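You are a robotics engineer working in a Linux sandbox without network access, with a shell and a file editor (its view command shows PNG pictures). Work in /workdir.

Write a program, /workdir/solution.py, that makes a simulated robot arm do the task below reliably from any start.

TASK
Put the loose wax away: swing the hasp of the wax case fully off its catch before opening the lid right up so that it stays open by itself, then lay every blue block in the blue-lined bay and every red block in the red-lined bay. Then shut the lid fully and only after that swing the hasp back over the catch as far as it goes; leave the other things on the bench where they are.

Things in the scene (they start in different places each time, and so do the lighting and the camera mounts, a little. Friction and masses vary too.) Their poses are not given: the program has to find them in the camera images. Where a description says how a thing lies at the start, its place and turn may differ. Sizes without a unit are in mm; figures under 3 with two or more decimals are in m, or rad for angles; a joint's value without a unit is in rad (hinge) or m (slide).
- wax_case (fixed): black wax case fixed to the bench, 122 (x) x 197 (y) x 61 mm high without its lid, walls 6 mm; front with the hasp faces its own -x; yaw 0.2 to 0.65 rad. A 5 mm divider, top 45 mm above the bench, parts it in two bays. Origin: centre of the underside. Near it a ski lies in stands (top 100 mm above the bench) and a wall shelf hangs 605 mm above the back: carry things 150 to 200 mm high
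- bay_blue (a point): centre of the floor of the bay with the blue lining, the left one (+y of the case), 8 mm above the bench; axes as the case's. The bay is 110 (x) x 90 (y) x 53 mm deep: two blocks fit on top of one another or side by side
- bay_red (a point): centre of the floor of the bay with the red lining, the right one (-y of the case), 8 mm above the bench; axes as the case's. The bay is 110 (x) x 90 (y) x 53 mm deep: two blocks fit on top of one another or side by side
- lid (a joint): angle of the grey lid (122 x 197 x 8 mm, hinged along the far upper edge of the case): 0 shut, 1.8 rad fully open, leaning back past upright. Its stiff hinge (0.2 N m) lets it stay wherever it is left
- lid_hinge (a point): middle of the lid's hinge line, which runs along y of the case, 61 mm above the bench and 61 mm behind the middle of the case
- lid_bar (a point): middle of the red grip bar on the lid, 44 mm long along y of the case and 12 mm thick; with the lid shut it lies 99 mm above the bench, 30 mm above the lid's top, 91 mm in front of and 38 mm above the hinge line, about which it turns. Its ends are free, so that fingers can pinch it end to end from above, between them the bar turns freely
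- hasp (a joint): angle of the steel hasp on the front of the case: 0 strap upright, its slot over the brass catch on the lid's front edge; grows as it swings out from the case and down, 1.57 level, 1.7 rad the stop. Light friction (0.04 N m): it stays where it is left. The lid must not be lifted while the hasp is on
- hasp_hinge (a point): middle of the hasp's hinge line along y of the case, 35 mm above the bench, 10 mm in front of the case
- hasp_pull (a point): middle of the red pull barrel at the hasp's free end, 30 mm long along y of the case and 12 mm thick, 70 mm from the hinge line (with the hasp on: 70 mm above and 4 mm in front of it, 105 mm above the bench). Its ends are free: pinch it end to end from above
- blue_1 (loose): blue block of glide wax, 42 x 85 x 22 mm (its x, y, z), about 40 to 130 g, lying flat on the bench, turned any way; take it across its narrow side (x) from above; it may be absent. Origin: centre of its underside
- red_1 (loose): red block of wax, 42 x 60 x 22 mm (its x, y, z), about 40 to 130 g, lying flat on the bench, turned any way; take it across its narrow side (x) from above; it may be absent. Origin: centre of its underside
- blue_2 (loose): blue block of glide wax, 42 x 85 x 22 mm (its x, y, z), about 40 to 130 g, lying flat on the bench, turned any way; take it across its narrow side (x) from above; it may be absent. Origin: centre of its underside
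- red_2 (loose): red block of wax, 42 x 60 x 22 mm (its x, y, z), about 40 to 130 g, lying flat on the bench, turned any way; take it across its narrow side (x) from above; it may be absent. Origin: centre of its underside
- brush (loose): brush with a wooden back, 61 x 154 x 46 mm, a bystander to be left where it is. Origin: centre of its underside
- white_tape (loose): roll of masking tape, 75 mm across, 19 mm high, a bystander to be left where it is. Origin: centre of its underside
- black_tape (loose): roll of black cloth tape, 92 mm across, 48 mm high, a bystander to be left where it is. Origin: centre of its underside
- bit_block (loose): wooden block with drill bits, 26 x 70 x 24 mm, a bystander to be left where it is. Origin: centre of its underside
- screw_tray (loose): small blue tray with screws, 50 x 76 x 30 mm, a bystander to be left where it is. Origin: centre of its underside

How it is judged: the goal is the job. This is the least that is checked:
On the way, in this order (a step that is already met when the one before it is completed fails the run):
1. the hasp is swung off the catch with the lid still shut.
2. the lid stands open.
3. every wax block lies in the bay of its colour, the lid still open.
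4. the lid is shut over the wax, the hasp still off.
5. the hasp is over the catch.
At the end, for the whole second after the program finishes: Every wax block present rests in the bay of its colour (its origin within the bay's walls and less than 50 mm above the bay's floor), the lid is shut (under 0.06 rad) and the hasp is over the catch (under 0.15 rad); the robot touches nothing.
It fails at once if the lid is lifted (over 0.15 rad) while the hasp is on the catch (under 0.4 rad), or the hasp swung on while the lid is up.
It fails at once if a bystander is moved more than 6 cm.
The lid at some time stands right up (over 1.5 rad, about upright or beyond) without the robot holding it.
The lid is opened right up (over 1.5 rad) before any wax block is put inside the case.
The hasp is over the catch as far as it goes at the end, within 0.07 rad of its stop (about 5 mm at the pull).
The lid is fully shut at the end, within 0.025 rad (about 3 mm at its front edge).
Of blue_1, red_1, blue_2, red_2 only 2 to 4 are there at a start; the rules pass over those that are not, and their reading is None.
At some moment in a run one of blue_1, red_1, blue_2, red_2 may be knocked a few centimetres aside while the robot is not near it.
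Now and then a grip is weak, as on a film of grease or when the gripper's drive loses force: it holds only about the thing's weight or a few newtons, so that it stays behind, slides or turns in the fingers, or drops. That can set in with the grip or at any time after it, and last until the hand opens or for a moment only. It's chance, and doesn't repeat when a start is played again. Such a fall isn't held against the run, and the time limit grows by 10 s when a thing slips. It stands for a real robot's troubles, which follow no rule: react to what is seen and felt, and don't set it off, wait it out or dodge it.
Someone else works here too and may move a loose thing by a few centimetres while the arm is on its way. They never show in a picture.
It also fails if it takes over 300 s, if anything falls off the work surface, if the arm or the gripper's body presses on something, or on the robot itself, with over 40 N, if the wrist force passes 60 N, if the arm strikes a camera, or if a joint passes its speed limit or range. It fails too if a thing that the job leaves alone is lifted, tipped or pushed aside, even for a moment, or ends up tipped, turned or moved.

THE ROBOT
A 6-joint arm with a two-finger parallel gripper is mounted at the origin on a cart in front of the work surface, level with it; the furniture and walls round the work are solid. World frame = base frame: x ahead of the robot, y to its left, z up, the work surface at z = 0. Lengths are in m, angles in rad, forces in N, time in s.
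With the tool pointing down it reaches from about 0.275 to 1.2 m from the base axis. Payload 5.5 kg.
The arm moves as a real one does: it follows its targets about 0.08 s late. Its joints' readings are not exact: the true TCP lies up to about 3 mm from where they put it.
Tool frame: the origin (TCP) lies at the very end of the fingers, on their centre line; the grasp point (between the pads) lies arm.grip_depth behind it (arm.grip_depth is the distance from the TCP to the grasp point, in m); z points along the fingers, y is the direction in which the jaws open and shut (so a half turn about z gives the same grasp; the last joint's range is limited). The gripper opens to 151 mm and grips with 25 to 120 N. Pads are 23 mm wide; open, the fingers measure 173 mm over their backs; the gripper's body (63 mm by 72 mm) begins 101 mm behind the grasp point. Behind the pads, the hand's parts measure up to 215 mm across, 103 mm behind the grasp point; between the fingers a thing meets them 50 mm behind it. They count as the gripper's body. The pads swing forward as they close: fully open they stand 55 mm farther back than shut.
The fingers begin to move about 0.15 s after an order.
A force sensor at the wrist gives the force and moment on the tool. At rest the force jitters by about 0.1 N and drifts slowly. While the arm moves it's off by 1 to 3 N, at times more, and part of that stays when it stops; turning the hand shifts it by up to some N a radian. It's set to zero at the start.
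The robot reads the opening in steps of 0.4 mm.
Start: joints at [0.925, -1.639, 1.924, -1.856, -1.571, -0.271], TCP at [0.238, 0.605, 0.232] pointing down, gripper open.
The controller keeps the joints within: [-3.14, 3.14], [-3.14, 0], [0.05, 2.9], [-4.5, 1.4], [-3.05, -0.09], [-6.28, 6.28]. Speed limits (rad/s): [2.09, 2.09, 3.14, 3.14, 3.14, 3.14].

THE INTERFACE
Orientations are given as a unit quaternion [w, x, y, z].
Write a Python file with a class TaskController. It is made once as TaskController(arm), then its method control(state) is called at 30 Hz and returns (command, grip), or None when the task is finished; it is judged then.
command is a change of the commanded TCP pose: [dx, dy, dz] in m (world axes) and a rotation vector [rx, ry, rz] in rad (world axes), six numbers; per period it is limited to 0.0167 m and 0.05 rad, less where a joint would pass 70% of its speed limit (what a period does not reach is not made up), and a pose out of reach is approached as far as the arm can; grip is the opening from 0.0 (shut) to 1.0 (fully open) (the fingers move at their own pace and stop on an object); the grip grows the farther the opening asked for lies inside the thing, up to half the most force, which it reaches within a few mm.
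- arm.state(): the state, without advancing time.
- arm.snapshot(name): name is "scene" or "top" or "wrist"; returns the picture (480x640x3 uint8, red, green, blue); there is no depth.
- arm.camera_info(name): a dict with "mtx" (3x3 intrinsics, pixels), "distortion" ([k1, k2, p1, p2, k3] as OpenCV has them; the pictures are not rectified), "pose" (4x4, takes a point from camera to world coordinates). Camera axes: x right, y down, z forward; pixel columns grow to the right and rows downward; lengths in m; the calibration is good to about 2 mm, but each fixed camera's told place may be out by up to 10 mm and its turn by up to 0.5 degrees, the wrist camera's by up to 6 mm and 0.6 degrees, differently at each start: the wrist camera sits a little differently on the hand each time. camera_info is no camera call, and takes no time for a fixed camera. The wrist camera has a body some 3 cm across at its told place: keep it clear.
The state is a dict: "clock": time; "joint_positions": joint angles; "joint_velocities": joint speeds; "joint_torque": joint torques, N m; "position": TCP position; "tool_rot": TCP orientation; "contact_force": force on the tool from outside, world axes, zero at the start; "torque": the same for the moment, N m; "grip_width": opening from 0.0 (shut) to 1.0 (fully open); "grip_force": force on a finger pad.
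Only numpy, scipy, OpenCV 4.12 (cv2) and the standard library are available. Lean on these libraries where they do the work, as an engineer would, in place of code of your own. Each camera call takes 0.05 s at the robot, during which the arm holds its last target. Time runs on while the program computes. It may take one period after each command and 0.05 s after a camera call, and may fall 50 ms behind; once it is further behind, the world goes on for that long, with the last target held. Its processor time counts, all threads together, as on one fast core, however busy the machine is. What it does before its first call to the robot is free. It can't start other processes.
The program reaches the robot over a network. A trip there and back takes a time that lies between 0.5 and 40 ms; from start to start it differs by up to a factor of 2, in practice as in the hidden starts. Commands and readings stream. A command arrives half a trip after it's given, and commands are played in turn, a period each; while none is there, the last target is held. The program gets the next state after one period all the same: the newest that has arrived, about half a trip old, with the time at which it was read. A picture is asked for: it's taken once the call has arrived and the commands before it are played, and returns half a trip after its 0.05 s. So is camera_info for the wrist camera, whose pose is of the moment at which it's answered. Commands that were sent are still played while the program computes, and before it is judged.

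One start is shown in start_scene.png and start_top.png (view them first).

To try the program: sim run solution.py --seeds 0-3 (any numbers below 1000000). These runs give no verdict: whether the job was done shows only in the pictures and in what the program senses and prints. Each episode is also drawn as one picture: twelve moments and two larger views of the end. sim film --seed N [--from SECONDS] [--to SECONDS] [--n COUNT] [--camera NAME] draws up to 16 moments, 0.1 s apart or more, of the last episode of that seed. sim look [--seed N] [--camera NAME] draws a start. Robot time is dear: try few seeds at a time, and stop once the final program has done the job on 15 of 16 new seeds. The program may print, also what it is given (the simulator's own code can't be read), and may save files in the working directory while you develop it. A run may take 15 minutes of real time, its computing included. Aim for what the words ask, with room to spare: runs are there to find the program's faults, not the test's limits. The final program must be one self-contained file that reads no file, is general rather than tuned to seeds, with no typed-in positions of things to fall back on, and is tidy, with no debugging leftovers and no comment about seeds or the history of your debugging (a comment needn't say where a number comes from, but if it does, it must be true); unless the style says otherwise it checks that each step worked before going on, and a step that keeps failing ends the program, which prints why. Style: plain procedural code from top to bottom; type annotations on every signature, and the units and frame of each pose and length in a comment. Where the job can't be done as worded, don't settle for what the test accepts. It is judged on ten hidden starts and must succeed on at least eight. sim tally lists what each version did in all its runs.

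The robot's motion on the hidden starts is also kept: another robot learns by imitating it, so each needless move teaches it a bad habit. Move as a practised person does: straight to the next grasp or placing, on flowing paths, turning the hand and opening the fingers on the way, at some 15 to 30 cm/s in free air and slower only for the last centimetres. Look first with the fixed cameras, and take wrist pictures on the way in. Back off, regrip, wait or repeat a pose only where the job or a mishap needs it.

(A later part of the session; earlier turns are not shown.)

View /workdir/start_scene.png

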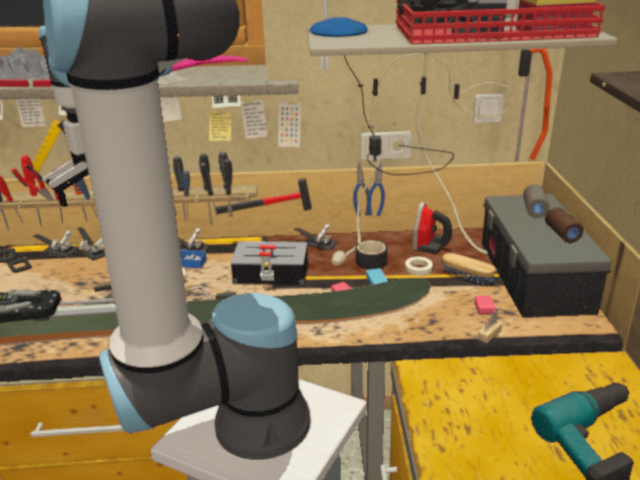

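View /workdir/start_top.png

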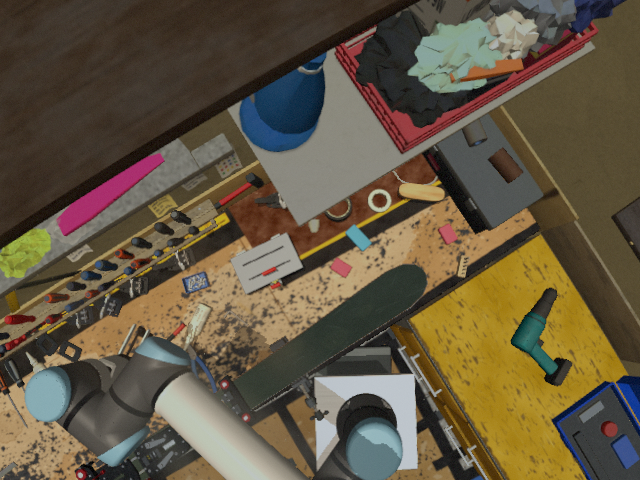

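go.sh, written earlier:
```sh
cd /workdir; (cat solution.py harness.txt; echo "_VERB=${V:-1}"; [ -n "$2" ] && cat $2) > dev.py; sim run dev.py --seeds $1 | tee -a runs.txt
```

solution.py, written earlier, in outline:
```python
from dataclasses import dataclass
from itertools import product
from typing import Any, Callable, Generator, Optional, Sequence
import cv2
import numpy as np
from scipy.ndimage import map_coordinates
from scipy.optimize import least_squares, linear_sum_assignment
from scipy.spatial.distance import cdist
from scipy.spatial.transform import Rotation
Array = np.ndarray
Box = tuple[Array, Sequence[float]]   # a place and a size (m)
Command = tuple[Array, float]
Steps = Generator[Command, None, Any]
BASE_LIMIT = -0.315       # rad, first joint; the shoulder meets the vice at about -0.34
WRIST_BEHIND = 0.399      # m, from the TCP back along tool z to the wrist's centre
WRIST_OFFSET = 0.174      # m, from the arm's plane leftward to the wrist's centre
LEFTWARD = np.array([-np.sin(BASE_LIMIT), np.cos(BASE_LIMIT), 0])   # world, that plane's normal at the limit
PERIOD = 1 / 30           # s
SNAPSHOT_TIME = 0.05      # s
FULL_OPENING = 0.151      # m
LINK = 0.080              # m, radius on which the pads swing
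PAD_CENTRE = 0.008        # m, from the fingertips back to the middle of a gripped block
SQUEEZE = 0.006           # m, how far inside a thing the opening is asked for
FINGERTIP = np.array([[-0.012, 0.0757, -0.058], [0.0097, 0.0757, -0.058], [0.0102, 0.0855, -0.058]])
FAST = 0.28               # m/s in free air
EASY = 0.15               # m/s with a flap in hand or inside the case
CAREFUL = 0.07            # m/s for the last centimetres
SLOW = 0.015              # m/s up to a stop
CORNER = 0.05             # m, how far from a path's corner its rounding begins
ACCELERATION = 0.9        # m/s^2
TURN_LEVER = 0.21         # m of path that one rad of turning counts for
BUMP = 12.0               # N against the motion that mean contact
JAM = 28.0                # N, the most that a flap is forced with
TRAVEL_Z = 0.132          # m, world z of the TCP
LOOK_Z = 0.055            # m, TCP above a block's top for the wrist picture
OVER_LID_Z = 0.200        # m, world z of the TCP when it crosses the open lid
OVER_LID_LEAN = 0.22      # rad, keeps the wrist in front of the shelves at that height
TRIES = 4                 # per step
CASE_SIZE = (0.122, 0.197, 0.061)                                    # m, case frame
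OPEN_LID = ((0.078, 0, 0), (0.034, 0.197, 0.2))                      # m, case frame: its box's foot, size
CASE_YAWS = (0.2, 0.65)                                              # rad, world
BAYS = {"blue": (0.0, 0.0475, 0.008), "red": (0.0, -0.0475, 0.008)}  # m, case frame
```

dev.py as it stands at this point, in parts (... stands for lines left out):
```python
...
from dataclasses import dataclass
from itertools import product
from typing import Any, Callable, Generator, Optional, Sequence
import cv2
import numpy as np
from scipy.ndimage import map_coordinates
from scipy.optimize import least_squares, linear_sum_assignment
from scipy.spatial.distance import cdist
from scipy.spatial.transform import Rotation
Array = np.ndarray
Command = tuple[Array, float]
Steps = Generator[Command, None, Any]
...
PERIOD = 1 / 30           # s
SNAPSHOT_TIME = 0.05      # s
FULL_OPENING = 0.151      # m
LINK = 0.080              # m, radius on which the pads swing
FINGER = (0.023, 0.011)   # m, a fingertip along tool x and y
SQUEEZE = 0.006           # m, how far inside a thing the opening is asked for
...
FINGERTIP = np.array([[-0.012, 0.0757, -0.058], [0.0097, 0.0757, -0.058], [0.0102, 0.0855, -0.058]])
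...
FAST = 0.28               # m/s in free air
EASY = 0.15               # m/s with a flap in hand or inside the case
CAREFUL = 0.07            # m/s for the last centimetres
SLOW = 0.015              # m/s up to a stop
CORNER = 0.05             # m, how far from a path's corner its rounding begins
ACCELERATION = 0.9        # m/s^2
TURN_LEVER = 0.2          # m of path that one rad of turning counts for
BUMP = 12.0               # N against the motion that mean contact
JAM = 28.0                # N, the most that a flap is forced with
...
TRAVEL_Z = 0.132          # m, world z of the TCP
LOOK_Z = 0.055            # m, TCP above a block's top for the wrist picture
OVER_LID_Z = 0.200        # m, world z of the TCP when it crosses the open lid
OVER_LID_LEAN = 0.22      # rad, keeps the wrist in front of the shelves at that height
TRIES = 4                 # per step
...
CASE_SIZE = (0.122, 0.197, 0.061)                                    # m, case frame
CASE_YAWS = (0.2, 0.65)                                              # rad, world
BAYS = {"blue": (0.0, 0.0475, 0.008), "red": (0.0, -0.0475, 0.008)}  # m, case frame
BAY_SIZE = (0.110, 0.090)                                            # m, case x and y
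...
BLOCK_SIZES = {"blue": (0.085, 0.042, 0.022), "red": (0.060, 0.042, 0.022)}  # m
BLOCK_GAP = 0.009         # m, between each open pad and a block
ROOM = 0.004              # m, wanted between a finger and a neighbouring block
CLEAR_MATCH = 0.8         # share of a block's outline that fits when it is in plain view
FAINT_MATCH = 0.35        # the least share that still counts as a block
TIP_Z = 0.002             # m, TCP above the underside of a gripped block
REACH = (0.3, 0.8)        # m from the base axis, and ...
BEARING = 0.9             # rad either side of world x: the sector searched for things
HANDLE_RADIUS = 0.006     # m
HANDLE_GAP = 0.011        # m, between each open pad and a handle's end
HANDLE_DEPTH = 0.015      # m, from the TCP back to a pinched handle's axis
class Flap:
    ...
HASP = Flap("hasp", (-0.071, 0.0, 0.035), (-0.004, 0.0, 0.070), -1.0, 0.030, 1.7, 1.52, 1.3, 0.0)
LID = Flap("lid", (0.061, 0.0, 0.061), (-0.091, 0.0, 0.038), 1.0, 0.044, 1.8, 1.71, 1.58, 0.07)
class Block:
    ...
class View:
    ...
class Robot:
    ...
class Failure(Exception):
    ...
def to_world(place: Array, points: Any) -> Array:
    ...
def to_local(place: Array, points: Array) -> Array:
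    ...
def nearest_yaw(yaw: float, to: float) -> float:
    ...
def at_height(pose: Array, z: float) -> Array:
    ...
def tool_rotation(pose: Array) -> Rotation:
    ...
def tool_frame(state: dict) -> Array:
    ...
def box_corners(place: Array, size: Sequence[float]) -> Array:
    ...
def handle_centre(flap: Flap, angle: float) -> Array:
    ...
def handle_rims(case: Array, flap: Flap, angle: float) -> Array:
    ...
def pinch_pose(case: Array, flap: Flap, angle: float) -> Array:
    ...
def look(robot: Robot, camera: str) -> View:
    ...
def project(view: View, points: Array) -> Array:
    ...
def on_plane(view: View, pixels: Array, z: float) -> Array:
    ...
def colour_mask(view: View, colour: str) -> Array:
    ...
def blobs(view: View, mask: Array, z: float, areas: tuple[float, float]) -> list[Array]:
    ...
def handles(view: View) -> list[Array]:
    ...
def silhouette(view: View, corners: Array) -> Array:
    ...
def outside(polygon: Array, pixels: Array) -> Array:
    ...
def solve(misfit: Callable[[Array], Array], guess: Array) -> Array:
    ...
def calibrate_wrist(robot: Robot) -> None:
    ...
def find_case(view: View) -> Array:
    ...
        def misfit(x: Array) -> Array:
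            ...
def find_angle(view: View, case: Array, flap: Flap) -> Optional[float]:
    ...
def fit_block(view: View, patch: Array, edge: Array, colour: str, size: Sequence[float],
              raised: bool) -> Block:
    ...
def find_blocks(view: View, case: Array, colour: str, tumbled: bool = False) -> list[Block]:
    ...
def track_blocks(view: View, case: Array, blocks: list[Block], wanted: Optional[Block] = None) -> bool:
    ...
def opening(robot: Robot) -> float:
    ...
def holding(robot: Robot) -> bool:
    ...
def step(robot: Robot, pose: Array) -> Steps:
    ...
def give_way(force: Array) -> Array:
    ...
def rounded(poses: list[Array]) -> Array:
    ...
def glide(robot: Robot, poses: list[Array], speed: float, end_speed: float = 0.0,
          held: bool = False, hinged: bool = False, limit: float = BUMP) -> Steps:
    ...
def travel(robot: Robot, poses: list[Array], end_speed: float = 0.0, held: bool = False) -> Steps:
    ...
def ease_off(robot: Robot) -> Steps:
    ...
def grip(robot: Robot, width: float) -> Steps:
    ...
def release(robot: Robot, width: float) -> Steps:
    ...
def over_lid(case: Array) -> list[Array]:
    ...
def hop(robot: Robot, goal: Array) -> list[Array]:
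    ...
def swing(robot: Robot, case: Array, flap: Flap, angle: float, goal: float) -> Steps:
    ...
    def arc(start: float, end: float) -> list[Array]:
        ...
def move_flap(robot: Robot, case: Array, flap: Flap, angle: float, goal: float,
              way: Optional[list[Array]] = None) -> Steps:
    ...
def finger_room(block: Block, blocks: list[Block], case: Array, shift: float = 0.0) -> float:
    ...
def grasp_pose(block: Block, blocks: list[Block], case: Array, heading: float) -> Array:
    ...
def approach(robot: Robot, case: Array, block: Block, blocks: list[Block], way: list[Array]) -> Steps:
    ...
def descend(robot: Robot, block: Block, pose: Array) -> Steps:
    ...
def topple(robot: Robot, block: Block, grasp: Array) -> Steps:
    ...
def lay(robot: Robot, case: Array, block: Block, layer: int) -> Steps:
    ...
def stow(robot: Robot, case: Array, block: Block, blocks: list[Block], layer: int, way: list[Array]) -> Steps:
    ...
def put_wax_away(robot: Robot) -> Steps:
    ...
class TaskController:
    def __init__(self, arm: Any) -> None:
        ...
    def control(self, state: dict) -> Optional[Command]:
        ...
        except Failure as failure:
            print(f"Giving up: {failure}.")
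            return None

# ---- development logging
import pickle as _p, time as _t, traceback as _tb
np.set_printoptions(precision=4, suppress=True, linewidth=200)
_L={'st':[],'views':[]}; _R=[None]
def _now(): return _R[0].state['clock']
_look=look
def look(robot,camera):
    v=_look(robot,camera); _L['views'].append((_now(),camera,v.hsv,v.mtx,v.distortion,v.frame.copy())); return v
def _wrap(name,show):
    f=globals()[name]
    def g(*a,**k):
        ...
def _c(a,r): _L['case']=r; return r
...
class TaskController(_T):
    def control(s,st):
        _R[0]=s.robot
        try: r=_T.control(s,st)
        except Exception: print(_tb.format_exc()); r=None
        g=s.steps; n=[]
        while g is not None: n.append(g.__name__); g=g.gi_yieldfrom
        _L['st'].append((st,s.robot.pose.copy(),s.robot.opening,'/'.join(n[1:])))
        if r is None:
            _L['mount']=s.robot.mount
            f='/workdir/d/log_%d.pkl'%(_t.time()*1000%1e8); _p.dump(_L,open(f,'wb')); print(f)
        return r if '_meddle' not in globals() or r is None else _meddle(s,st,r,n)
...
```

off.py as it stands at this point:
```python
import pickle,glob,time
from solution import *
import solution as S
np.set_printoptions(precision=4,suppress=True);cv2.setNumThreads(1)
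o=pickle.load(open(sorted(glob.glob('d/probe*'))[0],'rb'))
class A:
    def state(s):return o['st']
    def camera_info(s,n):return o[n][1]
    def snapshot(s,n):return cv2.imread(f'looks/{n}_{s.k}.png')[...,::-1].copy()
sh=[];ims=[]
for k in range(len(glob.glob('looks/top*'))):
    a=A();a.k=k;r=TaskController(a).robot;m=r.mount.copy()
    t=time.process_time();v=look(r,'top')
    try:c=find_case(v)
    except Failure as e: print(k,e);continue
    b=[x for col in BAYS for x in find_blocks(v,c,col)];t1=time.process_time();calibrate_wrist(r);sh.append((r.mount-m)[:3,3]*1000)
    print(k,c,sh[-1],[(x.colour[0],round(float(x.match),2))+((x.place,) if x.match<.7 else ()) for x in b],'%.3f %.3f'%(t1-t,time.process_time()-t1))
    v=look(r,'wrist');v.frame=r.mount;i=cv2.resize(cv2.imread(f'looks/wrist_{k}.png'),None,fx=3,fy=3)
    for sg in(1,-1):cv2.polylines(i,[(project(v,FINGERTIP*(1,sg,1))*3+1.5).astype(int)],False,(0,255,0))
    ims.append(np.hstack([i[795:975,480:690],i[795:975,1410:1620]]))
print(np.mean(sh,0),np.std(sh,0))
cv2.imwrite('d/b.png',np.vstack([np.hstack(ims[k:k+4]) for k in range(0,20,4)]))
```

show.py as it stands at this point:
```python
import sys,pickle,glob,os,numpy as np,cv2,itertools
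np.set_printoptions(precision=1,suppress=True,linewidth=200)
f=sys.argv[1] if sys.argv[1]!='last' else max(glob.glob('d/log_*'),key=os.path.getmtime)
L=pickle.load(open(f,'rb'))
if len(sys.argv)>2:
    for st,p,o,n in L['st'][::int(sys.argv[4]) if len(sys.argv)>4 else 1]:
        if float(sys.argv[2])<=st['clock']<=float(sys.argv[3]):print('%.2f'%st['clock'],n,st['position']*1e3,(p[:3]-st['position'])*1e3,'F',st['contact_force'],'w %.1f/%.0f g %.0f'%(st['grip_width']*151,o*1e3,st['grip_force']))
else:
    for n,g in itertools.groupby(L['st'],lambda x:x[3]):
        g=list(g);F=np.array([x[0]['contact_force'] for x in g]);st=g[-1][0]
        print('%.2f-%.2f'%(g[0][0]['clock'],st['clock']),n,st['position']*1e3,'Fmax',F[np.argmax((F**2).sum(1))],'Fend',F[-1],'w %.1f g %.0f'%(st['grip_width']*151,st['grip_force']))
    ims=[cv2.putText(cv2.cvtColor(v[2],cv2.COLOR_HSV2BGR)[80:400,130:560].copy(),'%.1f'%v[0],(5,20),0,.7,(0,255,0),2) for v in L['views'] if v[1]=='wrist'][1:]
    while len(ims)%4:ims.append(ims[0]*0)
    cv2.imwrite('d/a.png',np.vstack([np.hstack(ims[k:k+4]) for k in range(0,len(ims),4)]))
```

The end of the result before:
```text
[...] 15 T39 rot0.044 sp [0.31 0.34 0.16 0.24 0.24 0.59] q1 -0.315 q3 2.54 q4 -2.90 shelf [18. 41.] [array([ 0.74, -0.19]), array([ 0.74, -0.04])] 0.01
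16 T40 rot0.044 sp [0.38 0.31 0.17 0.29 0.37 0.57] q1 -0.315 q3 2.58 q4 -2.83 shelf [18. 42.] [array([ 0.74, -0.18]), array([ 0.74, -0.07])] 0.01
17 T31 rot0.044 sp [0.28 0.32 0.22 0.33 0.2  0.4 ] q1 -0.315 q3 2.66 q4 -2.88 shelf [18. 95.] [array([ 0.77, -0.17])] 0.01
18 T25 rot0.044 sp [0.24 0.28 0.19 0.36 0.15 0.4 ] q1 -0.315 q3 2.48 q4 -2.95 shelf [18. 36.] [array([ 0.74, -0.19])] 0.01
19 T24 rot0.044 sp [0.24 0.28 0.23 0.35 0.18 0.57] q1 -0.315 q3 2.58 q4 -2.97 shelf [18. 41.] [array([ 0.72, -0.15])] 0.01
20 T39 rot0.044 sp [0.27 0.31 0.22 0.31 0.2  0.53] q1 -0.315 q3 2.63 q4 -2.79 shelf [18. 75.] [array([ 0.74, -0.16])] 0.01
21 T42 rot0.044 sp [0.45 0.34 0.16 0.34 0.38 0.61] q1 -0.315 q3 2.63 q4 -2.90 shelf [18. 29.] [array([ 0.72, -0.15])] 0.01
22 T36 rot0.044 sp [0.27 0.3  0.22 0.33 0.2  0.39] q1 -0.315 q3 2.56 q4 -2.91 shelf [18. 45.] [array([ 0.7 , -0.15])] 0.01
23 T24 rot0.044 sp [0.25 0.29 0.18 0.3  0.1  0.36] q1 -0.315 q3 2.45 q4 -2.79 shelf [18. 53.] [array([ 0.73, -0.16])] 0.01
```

```bash
cd /workdir; python3 - <<'E'
s=open('harness.txt').read()
s=s.replace("_L={'st':[],'views':[]}; _R=[None]","""_R=[None]; _F='/workdir/d/log_%d.pkl'%(_t.time()*1e6%1e11); _O=open(_F,'wb'); print(_F)
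class _A:
    def __init__(s,k): s.k=k
    def append(s,x): _p.dump((s.k,x),_O); _O.flush()
_L={'st':_A('st'),'views':_A('views')}""")
a=s.index("        if r is None:\n");b=s.index("        return r if")
s=s[:a]+s[b:]
s=s.replace("_VERB=1","_wrap('plan_grasp',lambda a,r:'%s w%.0f %s %s'%(r.pose.round(3),r.width*1e3,r.direct,r.roomy) if _VERB or not r.roomy else None)")
open('harness.txt','w').write(s)
open('ld.py','w').write('''import pickle
def load(f):
    L={'st':[],'views':[]};f=open(f,'rb')
    while True:
        try:k,x=pickle.load(f)
        except Exception:return L
        L[k].append(x)
''')
s=open('show.py').read().replace("L=pickle.load(open(f,'rb'))","from ld import load;L=load(f)");open('show.py','w').write(s)
E
rm d/log_*; bash go.sh 0; python3 show.py last
```

View /workdir/d/a.png

```text
seed 0: ran (22.62 s, 0.06 s of it while the program computed)
  peaks (forces smoothed over 0.04 s; joint_speed as a share of its limit): {'wrist_N': 20.89, 'joint_speed': 0.55}
  printed:
    /workdir/d/log_19449008145.pkl
    0.01 find_case [0.492  0.3157 0.     0.2019]
    1.72 find_case [0.4823 0.3144 0.     0.2048]
    3.54 find_angle ('hasp', 1.48)
    6.41 find_angle ('lid', 1.68)
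    6.41 find_blocks b[ 0.53  -0.039  0.     0.584] m0.89
    6.41 find_blocks r[ 0.597 -0.287  0.     0.451] m0.81 r[0.608 0.035 0.    1.359] m0.86
    6.41 find_blocks r[ 0.597 -0.287  0.     0.453] m0.82 r[0.608 0.035 0.    1.355] m0.86
    6.41 find_blocks b[0.395 0.398 0.    1.468] m0.67 b[ 0.53  -0.04   0.     0.588] m0.90 b[0.557 0.126 0.    0.4  ] m0.51
    6.41 plan_grasp [0.608 0.035 0.001 1.355 0.    0.   ] w42 True True
    6.41 plan_grasp [0.608 0.035 0.001 1.355 0.    0.   ] w42 True True
    8.68 find_blocks r[0.61  0.035 0.    1.373] m0.84
    8.68 plan_grasp [0.61  0.035 0.001 1.373 0.    0.   ] w42 True True
    12.38 find_blocks r[ 0.597 -0.287  0.     0.452] m0.83
    12.38 find_blocks b[0.296 0.295 0.    1.616] m0.55 b[0.411 0.047 0.    0.21 ] m0.46 b[ 0.53  -0.039  0.     0.584] m0.89
    12.38 plan_grasp [ 0.529 -0.04   0.003  0.584 -0.156  0.   ] w42 True True
    12.38 plan_grasp [ 0.529 -0.04   0.003  0.584 -0.156  0.   ] w42 True True
    14.28 find_blocks b[ 0.53  -0.038  0.     0.587] m0.86
    14.28 plan_grasp [ 0.529 -0.039  0.003  0.587 -0.152  0.   ] w42 True True
    18.41 find_blocks r[ 0.597 -0.287  0.     0.452] m0.81
    18.41 plan_grasp [ 0.599 -0.297  0.01  -1.299  0.881 -0.07 ] w60 False True
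    18.41 plan_grasp [ 0.599 -0.297  0.01  -1.299  0.881 -0.07 ] w60 False True
    Giving up: the wrist camera does not see the red block.
seed 0 drawn, picture: /workdir/pics/film_9_0.png
1 run
0.01-1.68 travel/glide/step [417.9 302.  145.1] Fmax [ 5.4 -4.3  0.5] Fend [ 4.3 -4.6 -1.5] w 52.1 g 0
1.72-2.08 move_flap/travel/glide/step [409.1 299.2 100.4] Fmax [ 5.4 -2.9  1.9] Fend [ 3.3 -3.2 -2. ] w 52.1 g 0
2.11-2.48 move_flap/grip/step [409.6 299.1  90.6] Fmax [ 2.4 -7.5 22. ] Fend [ 3.2 -6.7  7.3] w 27.0 g 61
2.51-3.31 move_flap/swing/glide/step [345.9 285.7  28.4] Fmax [14.2 -2.3 -5.4] Fend [ 7.4 -5.7  6.2] w 27.0 g 63
3.34-3.51 move_flap/release/step [345.5 285.6  20.3] Fmax [10.  -4.   5.1] Fend [ 8.  -4.   5.9] w 27.3 g 52
3.54-4.54 move_flap/travel/glide/step [451.2 307.9  94.2] Fmax [ 7.  -2.4 -0.2] Fend [ 6.6 -1.7 -1.3] w 66.0 g 0
4.58-4.94 move_flap/grip/step [453.1 308.   84.4] Fmax [-12.6 -12.6  29.4] Fend [ -5.1 -10.2  16.9] w 41.6 g 59
4.97-6.17 move_flap/swing/glide/step [582.6 334.9 137.8] Fmax [ -4.7 -10.   15.5] Fend [-0.2 -3.7 12. ] w 41.2 g 65
6.21-6.38 move_flap/release/step [592.2 336.9 133.2] Fmax [ 0.5 -3.4 10.8] Fend [ 1.1 -2.8  1.3] w 41.9 g 51
6.41-8.65 stow/approach/travel/glide/step [608.1  35.4  87.5] Fmax [ 5.3 -3.6  4.1] Fend [-0.7 -2.5 -2.8] w 60.1 g 0
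8.68-9.51 stow/descend/glide/step [609.9  34.5   6.9] Fmax [-0.4 -0.9 -2.8] Fend [-1.3  0.3 -0.2] w 60.1 g 0
9.54-9.88 stow/grip/step [610.5  34.4   1.7] Fmax [-3.7  0.5 21.6] Fend [-1.3  0.4  4.4] w 39.7 g 62
9.91-12.14 stow/carry/glide/step [491.9 267.9  14.7] Fmax [-1.   0.2  7.1] Fend [ 4.2 -3.3 -0.7] w 39.7 g 61
12.18-12.34 stow/release/step [492.3 268.    9.5] Fmax [-5.8 -5.7 27.5] Fend [ 4.7 -2.5  0.8] w 40.1 g 47
12.38-14.25 stow/approach/travel/glide/step [540.1 -32.2  90.9] Fmax [ 4.8 12.1 -5.7] Fend [ 3.  -2.9 -2.7] w 60.1 g 0
14.28-15.07 stow/descend/glide/step [529.8 -38.6   9.5] Fmax [ 2.8 -2.3 -2.6] Fend [ 2.2 -1.2 -0.3] w 60.1 g 0
15.11-15.47 stow/grip/step [529.5 -39.4   3.3] Fmax [-5.  1. 31.] Fend [ 1.8 -1.1  8.4] w 39.4 g 61
15.51-18.18 stow/carry/glide/step [472.  360.8  22.4] Fmax [ 1.9 -1.2  8.2] Fend [ 3.6 -3.4 -1.6] w 39.4 g 61
18.21-18.38 stow/release/step [472.2 360.8  17. ] Fmax [ 2.3 -4.   4.5] Fend [ 4.4 -2.9  0.6] w 40.1 g 48
18.41-21.23 stow/approach/travel/glide/step [ 582.4 -208.7   83.8] Fmax [  2.5 -10.2   3.4] Fend [  2.5 -10.2   3.4] w 82.4 g 0
21.26-21.26  [ 583.  -212.7   80.5] Fmax [  2.3 -10.1   3.4] Fend [  2.3 -10.1   3.4] w 82.4 g 0
```

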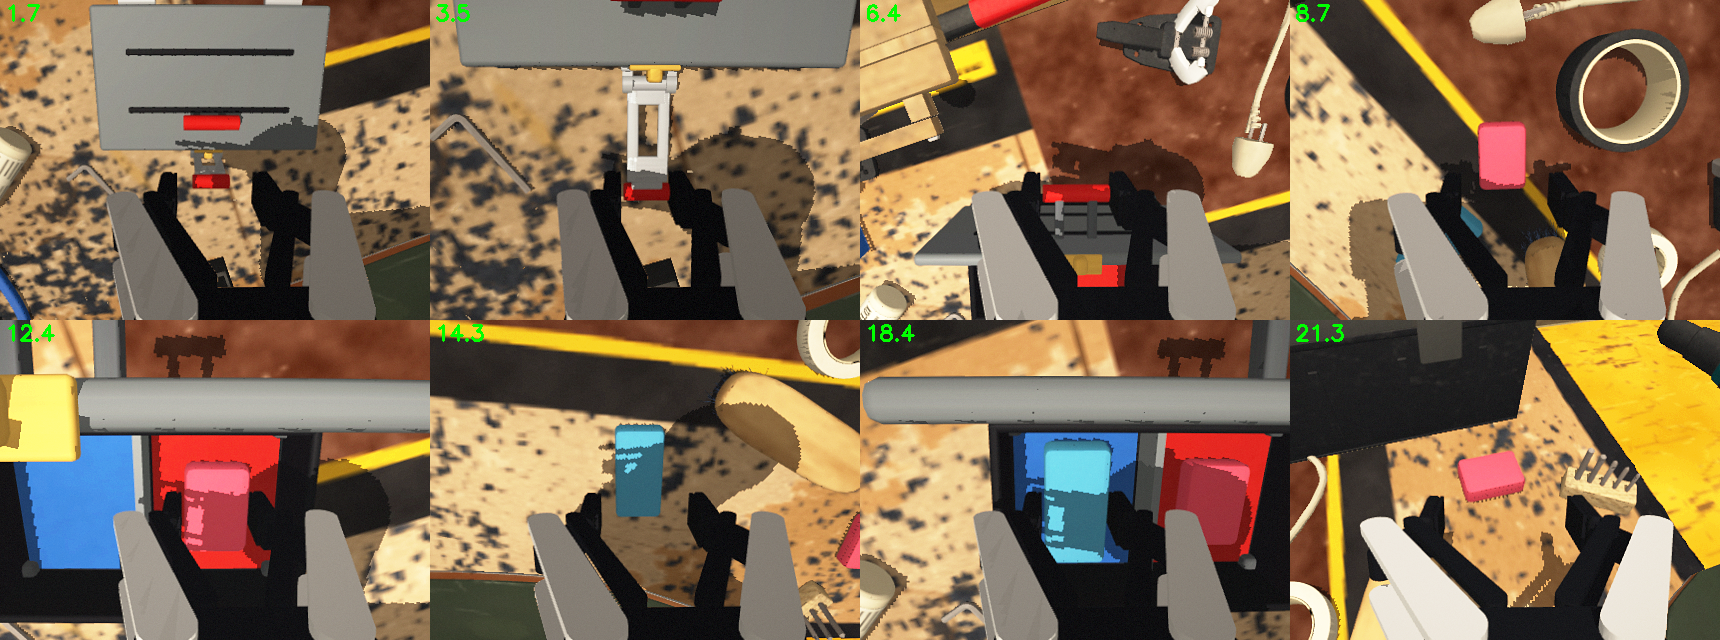

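```bash
cd /workdir; python3 show.py last 12.0 13.3 | cut -c1-150; python3 - <<'E'
from solution import *
from ld import load;import glob
L=load(glob.glob('d/log*')[0]);r=[]
for x in L['views']:
    if x[1]=='wrist' and x[0]>8:
        v=View(*x[2:]);r.append(np.vstack([np.dstack([colour_mask(v,c) for c in('blue','handle','red')])[150:350,220:420],v.hsv[150:350,220:420,[1,1,1]]]))
print(v.hsv[208:266:3,335]);cv2.imwrite('d/b.png',cv2.resize(np.hstack(r),None,fx=1.7,fy=1.7))
E
```

View /workdir/d/b.png

```text
12.01 stow/carry/glide/step [491.7 267.8  23.8] [ 0.3  0.1 -7.2] F [ 3.3 -3.9 -4. ] w 39.7/36 g 61
12.04 stow/carry/glide/step [491.4 267.8  21.2] [ 0.5  0.1 -7. ] F [ 3.2 -3.4 -1.4] w 39.7/36 g 61
12.07 stow/carry/glide/step [491.6 267.8  19.1] [ 0.4  0.1 -7.2] F [ 4.1 -2.8 -0.6] w 39.7/36 g 61
12.11 stow/carry/glide/step [491.8 267.9  16.9] [ 0.2  0.  -7.4] F [ 4.  -3.2 -0.2] w 39.7/36 g 61
12.14 stow/carry/glide/step [491.9 267.9  14.7] [ 0.1  0.  -5.5] F [ 4.2 -3.3 -0.7] w 39.7/36 g 61
12.18 stow/release/step [491.9 267.9  12.4] [ 0.1  0.  -3.2] F [ 4.2 -3.  -1.1] w 39.7/50 g 61
12.21 stow/release/step [491.8 267.9  10.5] [ 0.2  0.  -1.3] F [ 3.7 -3.6 -1.8] w 39.7/50 g 61
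12.24 stow/release/step [491.6 267.8   9.4] [ 0.3  0.1 -0.2] F [-5.8 -5.7 27.5] w 39.7/50 g 65
12.28 stow/release/step [492.1 268.    9.4] [-0.1 -0.  -0.2] F [ 1.5 -3.2 10.3] w 39.7/50 g 63
12.31 stow/release/step [492.3 268.    9.5] [-0.3 -0.1 -0.3] F [ 1.8 -3.2  8.4] w 39.7/50 g 62
12.34 stow/release/step [492.3 268.    9.5] [-0.3 -0.1 -0.3] F [ 4.7 -2.5  0.8] w 40.1/50 g 47
12.38 stow/approach/travel/glide/step [492.1 268.    9.3] [-0.2 -0.   0.9] F [ 3.3 -2.8 -0.2] w 44.8/50 g 0
12.52 stow/approach/travel/glide/step [491.7 269.    9.1] [ 0.3 -1.1  3.1] F [ 4.8 12.1 -5.7] w 49.9/50 g 5
12.55 stow/approach/travel/glide/step [491.6 269.    9.3] [ 0.4 -1.1  5.9] F [ 4.2 10.7 -5. ] w 49.9/50 g 5
12.58 stow/approach/travel/glide/step [491.5 268.8  10.1] [ 0.5 -0.9  9.1] F [ 3.4  5.5 -4.4] w 49.9/50 g 3
12.62 stow/approach/travel/glide/step [491.3 268.4  11.7] [ 0.6 -0.5 12.5] F [ 3.2 -2.4 -1.4] w 49.9/50 g 0
12.65 stow/approach/travel/glide/step [491.4 268.   14.4] [ 0.6 -0.1 15.8] F [ 3.9 -3.  -1.5] w 49.9/50 g 0
12.68 stow/approach/travel/glide/step [491.4 267.9  18.1] [ 0.6  0.  19.1] F [ 3.4 -3.7 -1.9] w 49.9/50 g 0
12.72 stow/approach/travel/glide/step [491.4 267.8  22.8] [ 0.6  0.1 22.4] F [ 3.3 -3.7 -2. ] w 49.9/50 g 0
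12.75 stow/approach/travel/glide/step [491.4 267.8  28.5] [ 0.5  0.1 25.7] F [ 2.7 -3.5 -0.9] w 49.9/50 g 0
12.78 stow/approach/travel/glide/step [491.4 267.8  35.3] [ 0.5  0.1 28.3] F [ 2.8 -2.8 -1.5] w 49.9/60 g 0
12.82 stow/approach/travel/glide/step [491.4 267.8  43. ] [ 0.5  0.1 29.9] F [ 3.1 -3.6 -2.1] w 49.9/60 g 0
12.85 stow/approach/travel/glide/step [491.5 267.8  51.6] [ 0.4  0.1 30.6] F [ 2.8 -3.  -0.9] w 49.9/60 g 0
12.88 stow/approach/travel/glide/step [491.6 267.9  60.7] [ 0.4 -0.5 30.8] F [ 2.9 -2.6 -0.3] w 49.9/60 g 0
12.92 stow/approach/travel/glide/step [491.8 267.9  70.1] [ 0.5 -2.2 30.5] F [ 3.9 -3.5 -0.8] w 49.9/60 g 0
12.95 stow/approach/travel/glide/step [492.  267.7  79.6] [ 1.  -5.2 29.8] F [ 3.7 -3.4  0.9] w 50.7/60 g 0
12.98 stow/approach/travel/glide/step [492.1 267.1  88.9] [ 1.7 -9.5 28.3] F [ 3.5 -2.7  0.8] w 55.0/60 g 0
13.02 stow/approach/travel/glide/step [492.5 265.6  98.1] [  2.6 -14.8  25.3] F [ 3.9 -2.8 -0.1] w 59.4/60 g 0
13.05 stow/approach/travel/glide/step [493.  262.7 106.9] [  3.5 -20.   20.9] F [ 3.2 -1.3  1.4] w 59.8/60 g 0
13.08 stow/approach/travel/glide/step [494.  258.3 114.9] [  4.1 -24.3  15.6] F [ 4.5 -0.3  2.4] w 60.1/60 g 0
13.12 stow/approach/travel/glide/step [495.3 252.2 121.6] [  4.4 -27.3  10.1] F [2.1 0.  3.1] w 60.1/60 g 0
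13.15 stow/approach/travel/glide/step [496.8 244.7 126.7] [  4.6 -29.    5.3] F [ 4.3 -2.   2.6] w 60.1/60 g 0
13.18 stow/approach/travel/glide/step [498.4 236.3 130. ] [  4.6 -29.8   2. ] F [ 3.5 -1.5  3. ] w 60.1/60 g 0
13.22 stow/approach/travel/glide/step [500.1 227.4 131.8] [  4.6 -30.1   0.2] F [ 3.2 -2.7  2.6] w 60.1/60 g 0
13.25 stow/approach/travel/glide/step [501.6 218.3 132.4] [  4.7 -30.2  -0.4] F [ 3.9 -2.2  0.8] w 60.1/60 g 0
13.28 stow/approach/travel/glide/step [503.1 209.  132.5] [  4.9 -30.1  -0.5] F [ 3.3 -2.5 -1.2] w 60.1/60 g 0
[[ 17  61  96]
 [ 16  74  93]
 [176 149 255]
 [176 144 254]
 [176 141 254]
 [177 139 254]
 [176 141 254]
 [176 139 254]
 [176 136 254]
 [175 138 254]
 [175 137 254]
 [175 135 254]
 [176 135 254]
 [177 164 248]
 [177 175 225]
 [177 173 204]
 [178 170 180]
 [ 15 158 182]
 [ 18 130 240]
 [ 18 125 240]]
```

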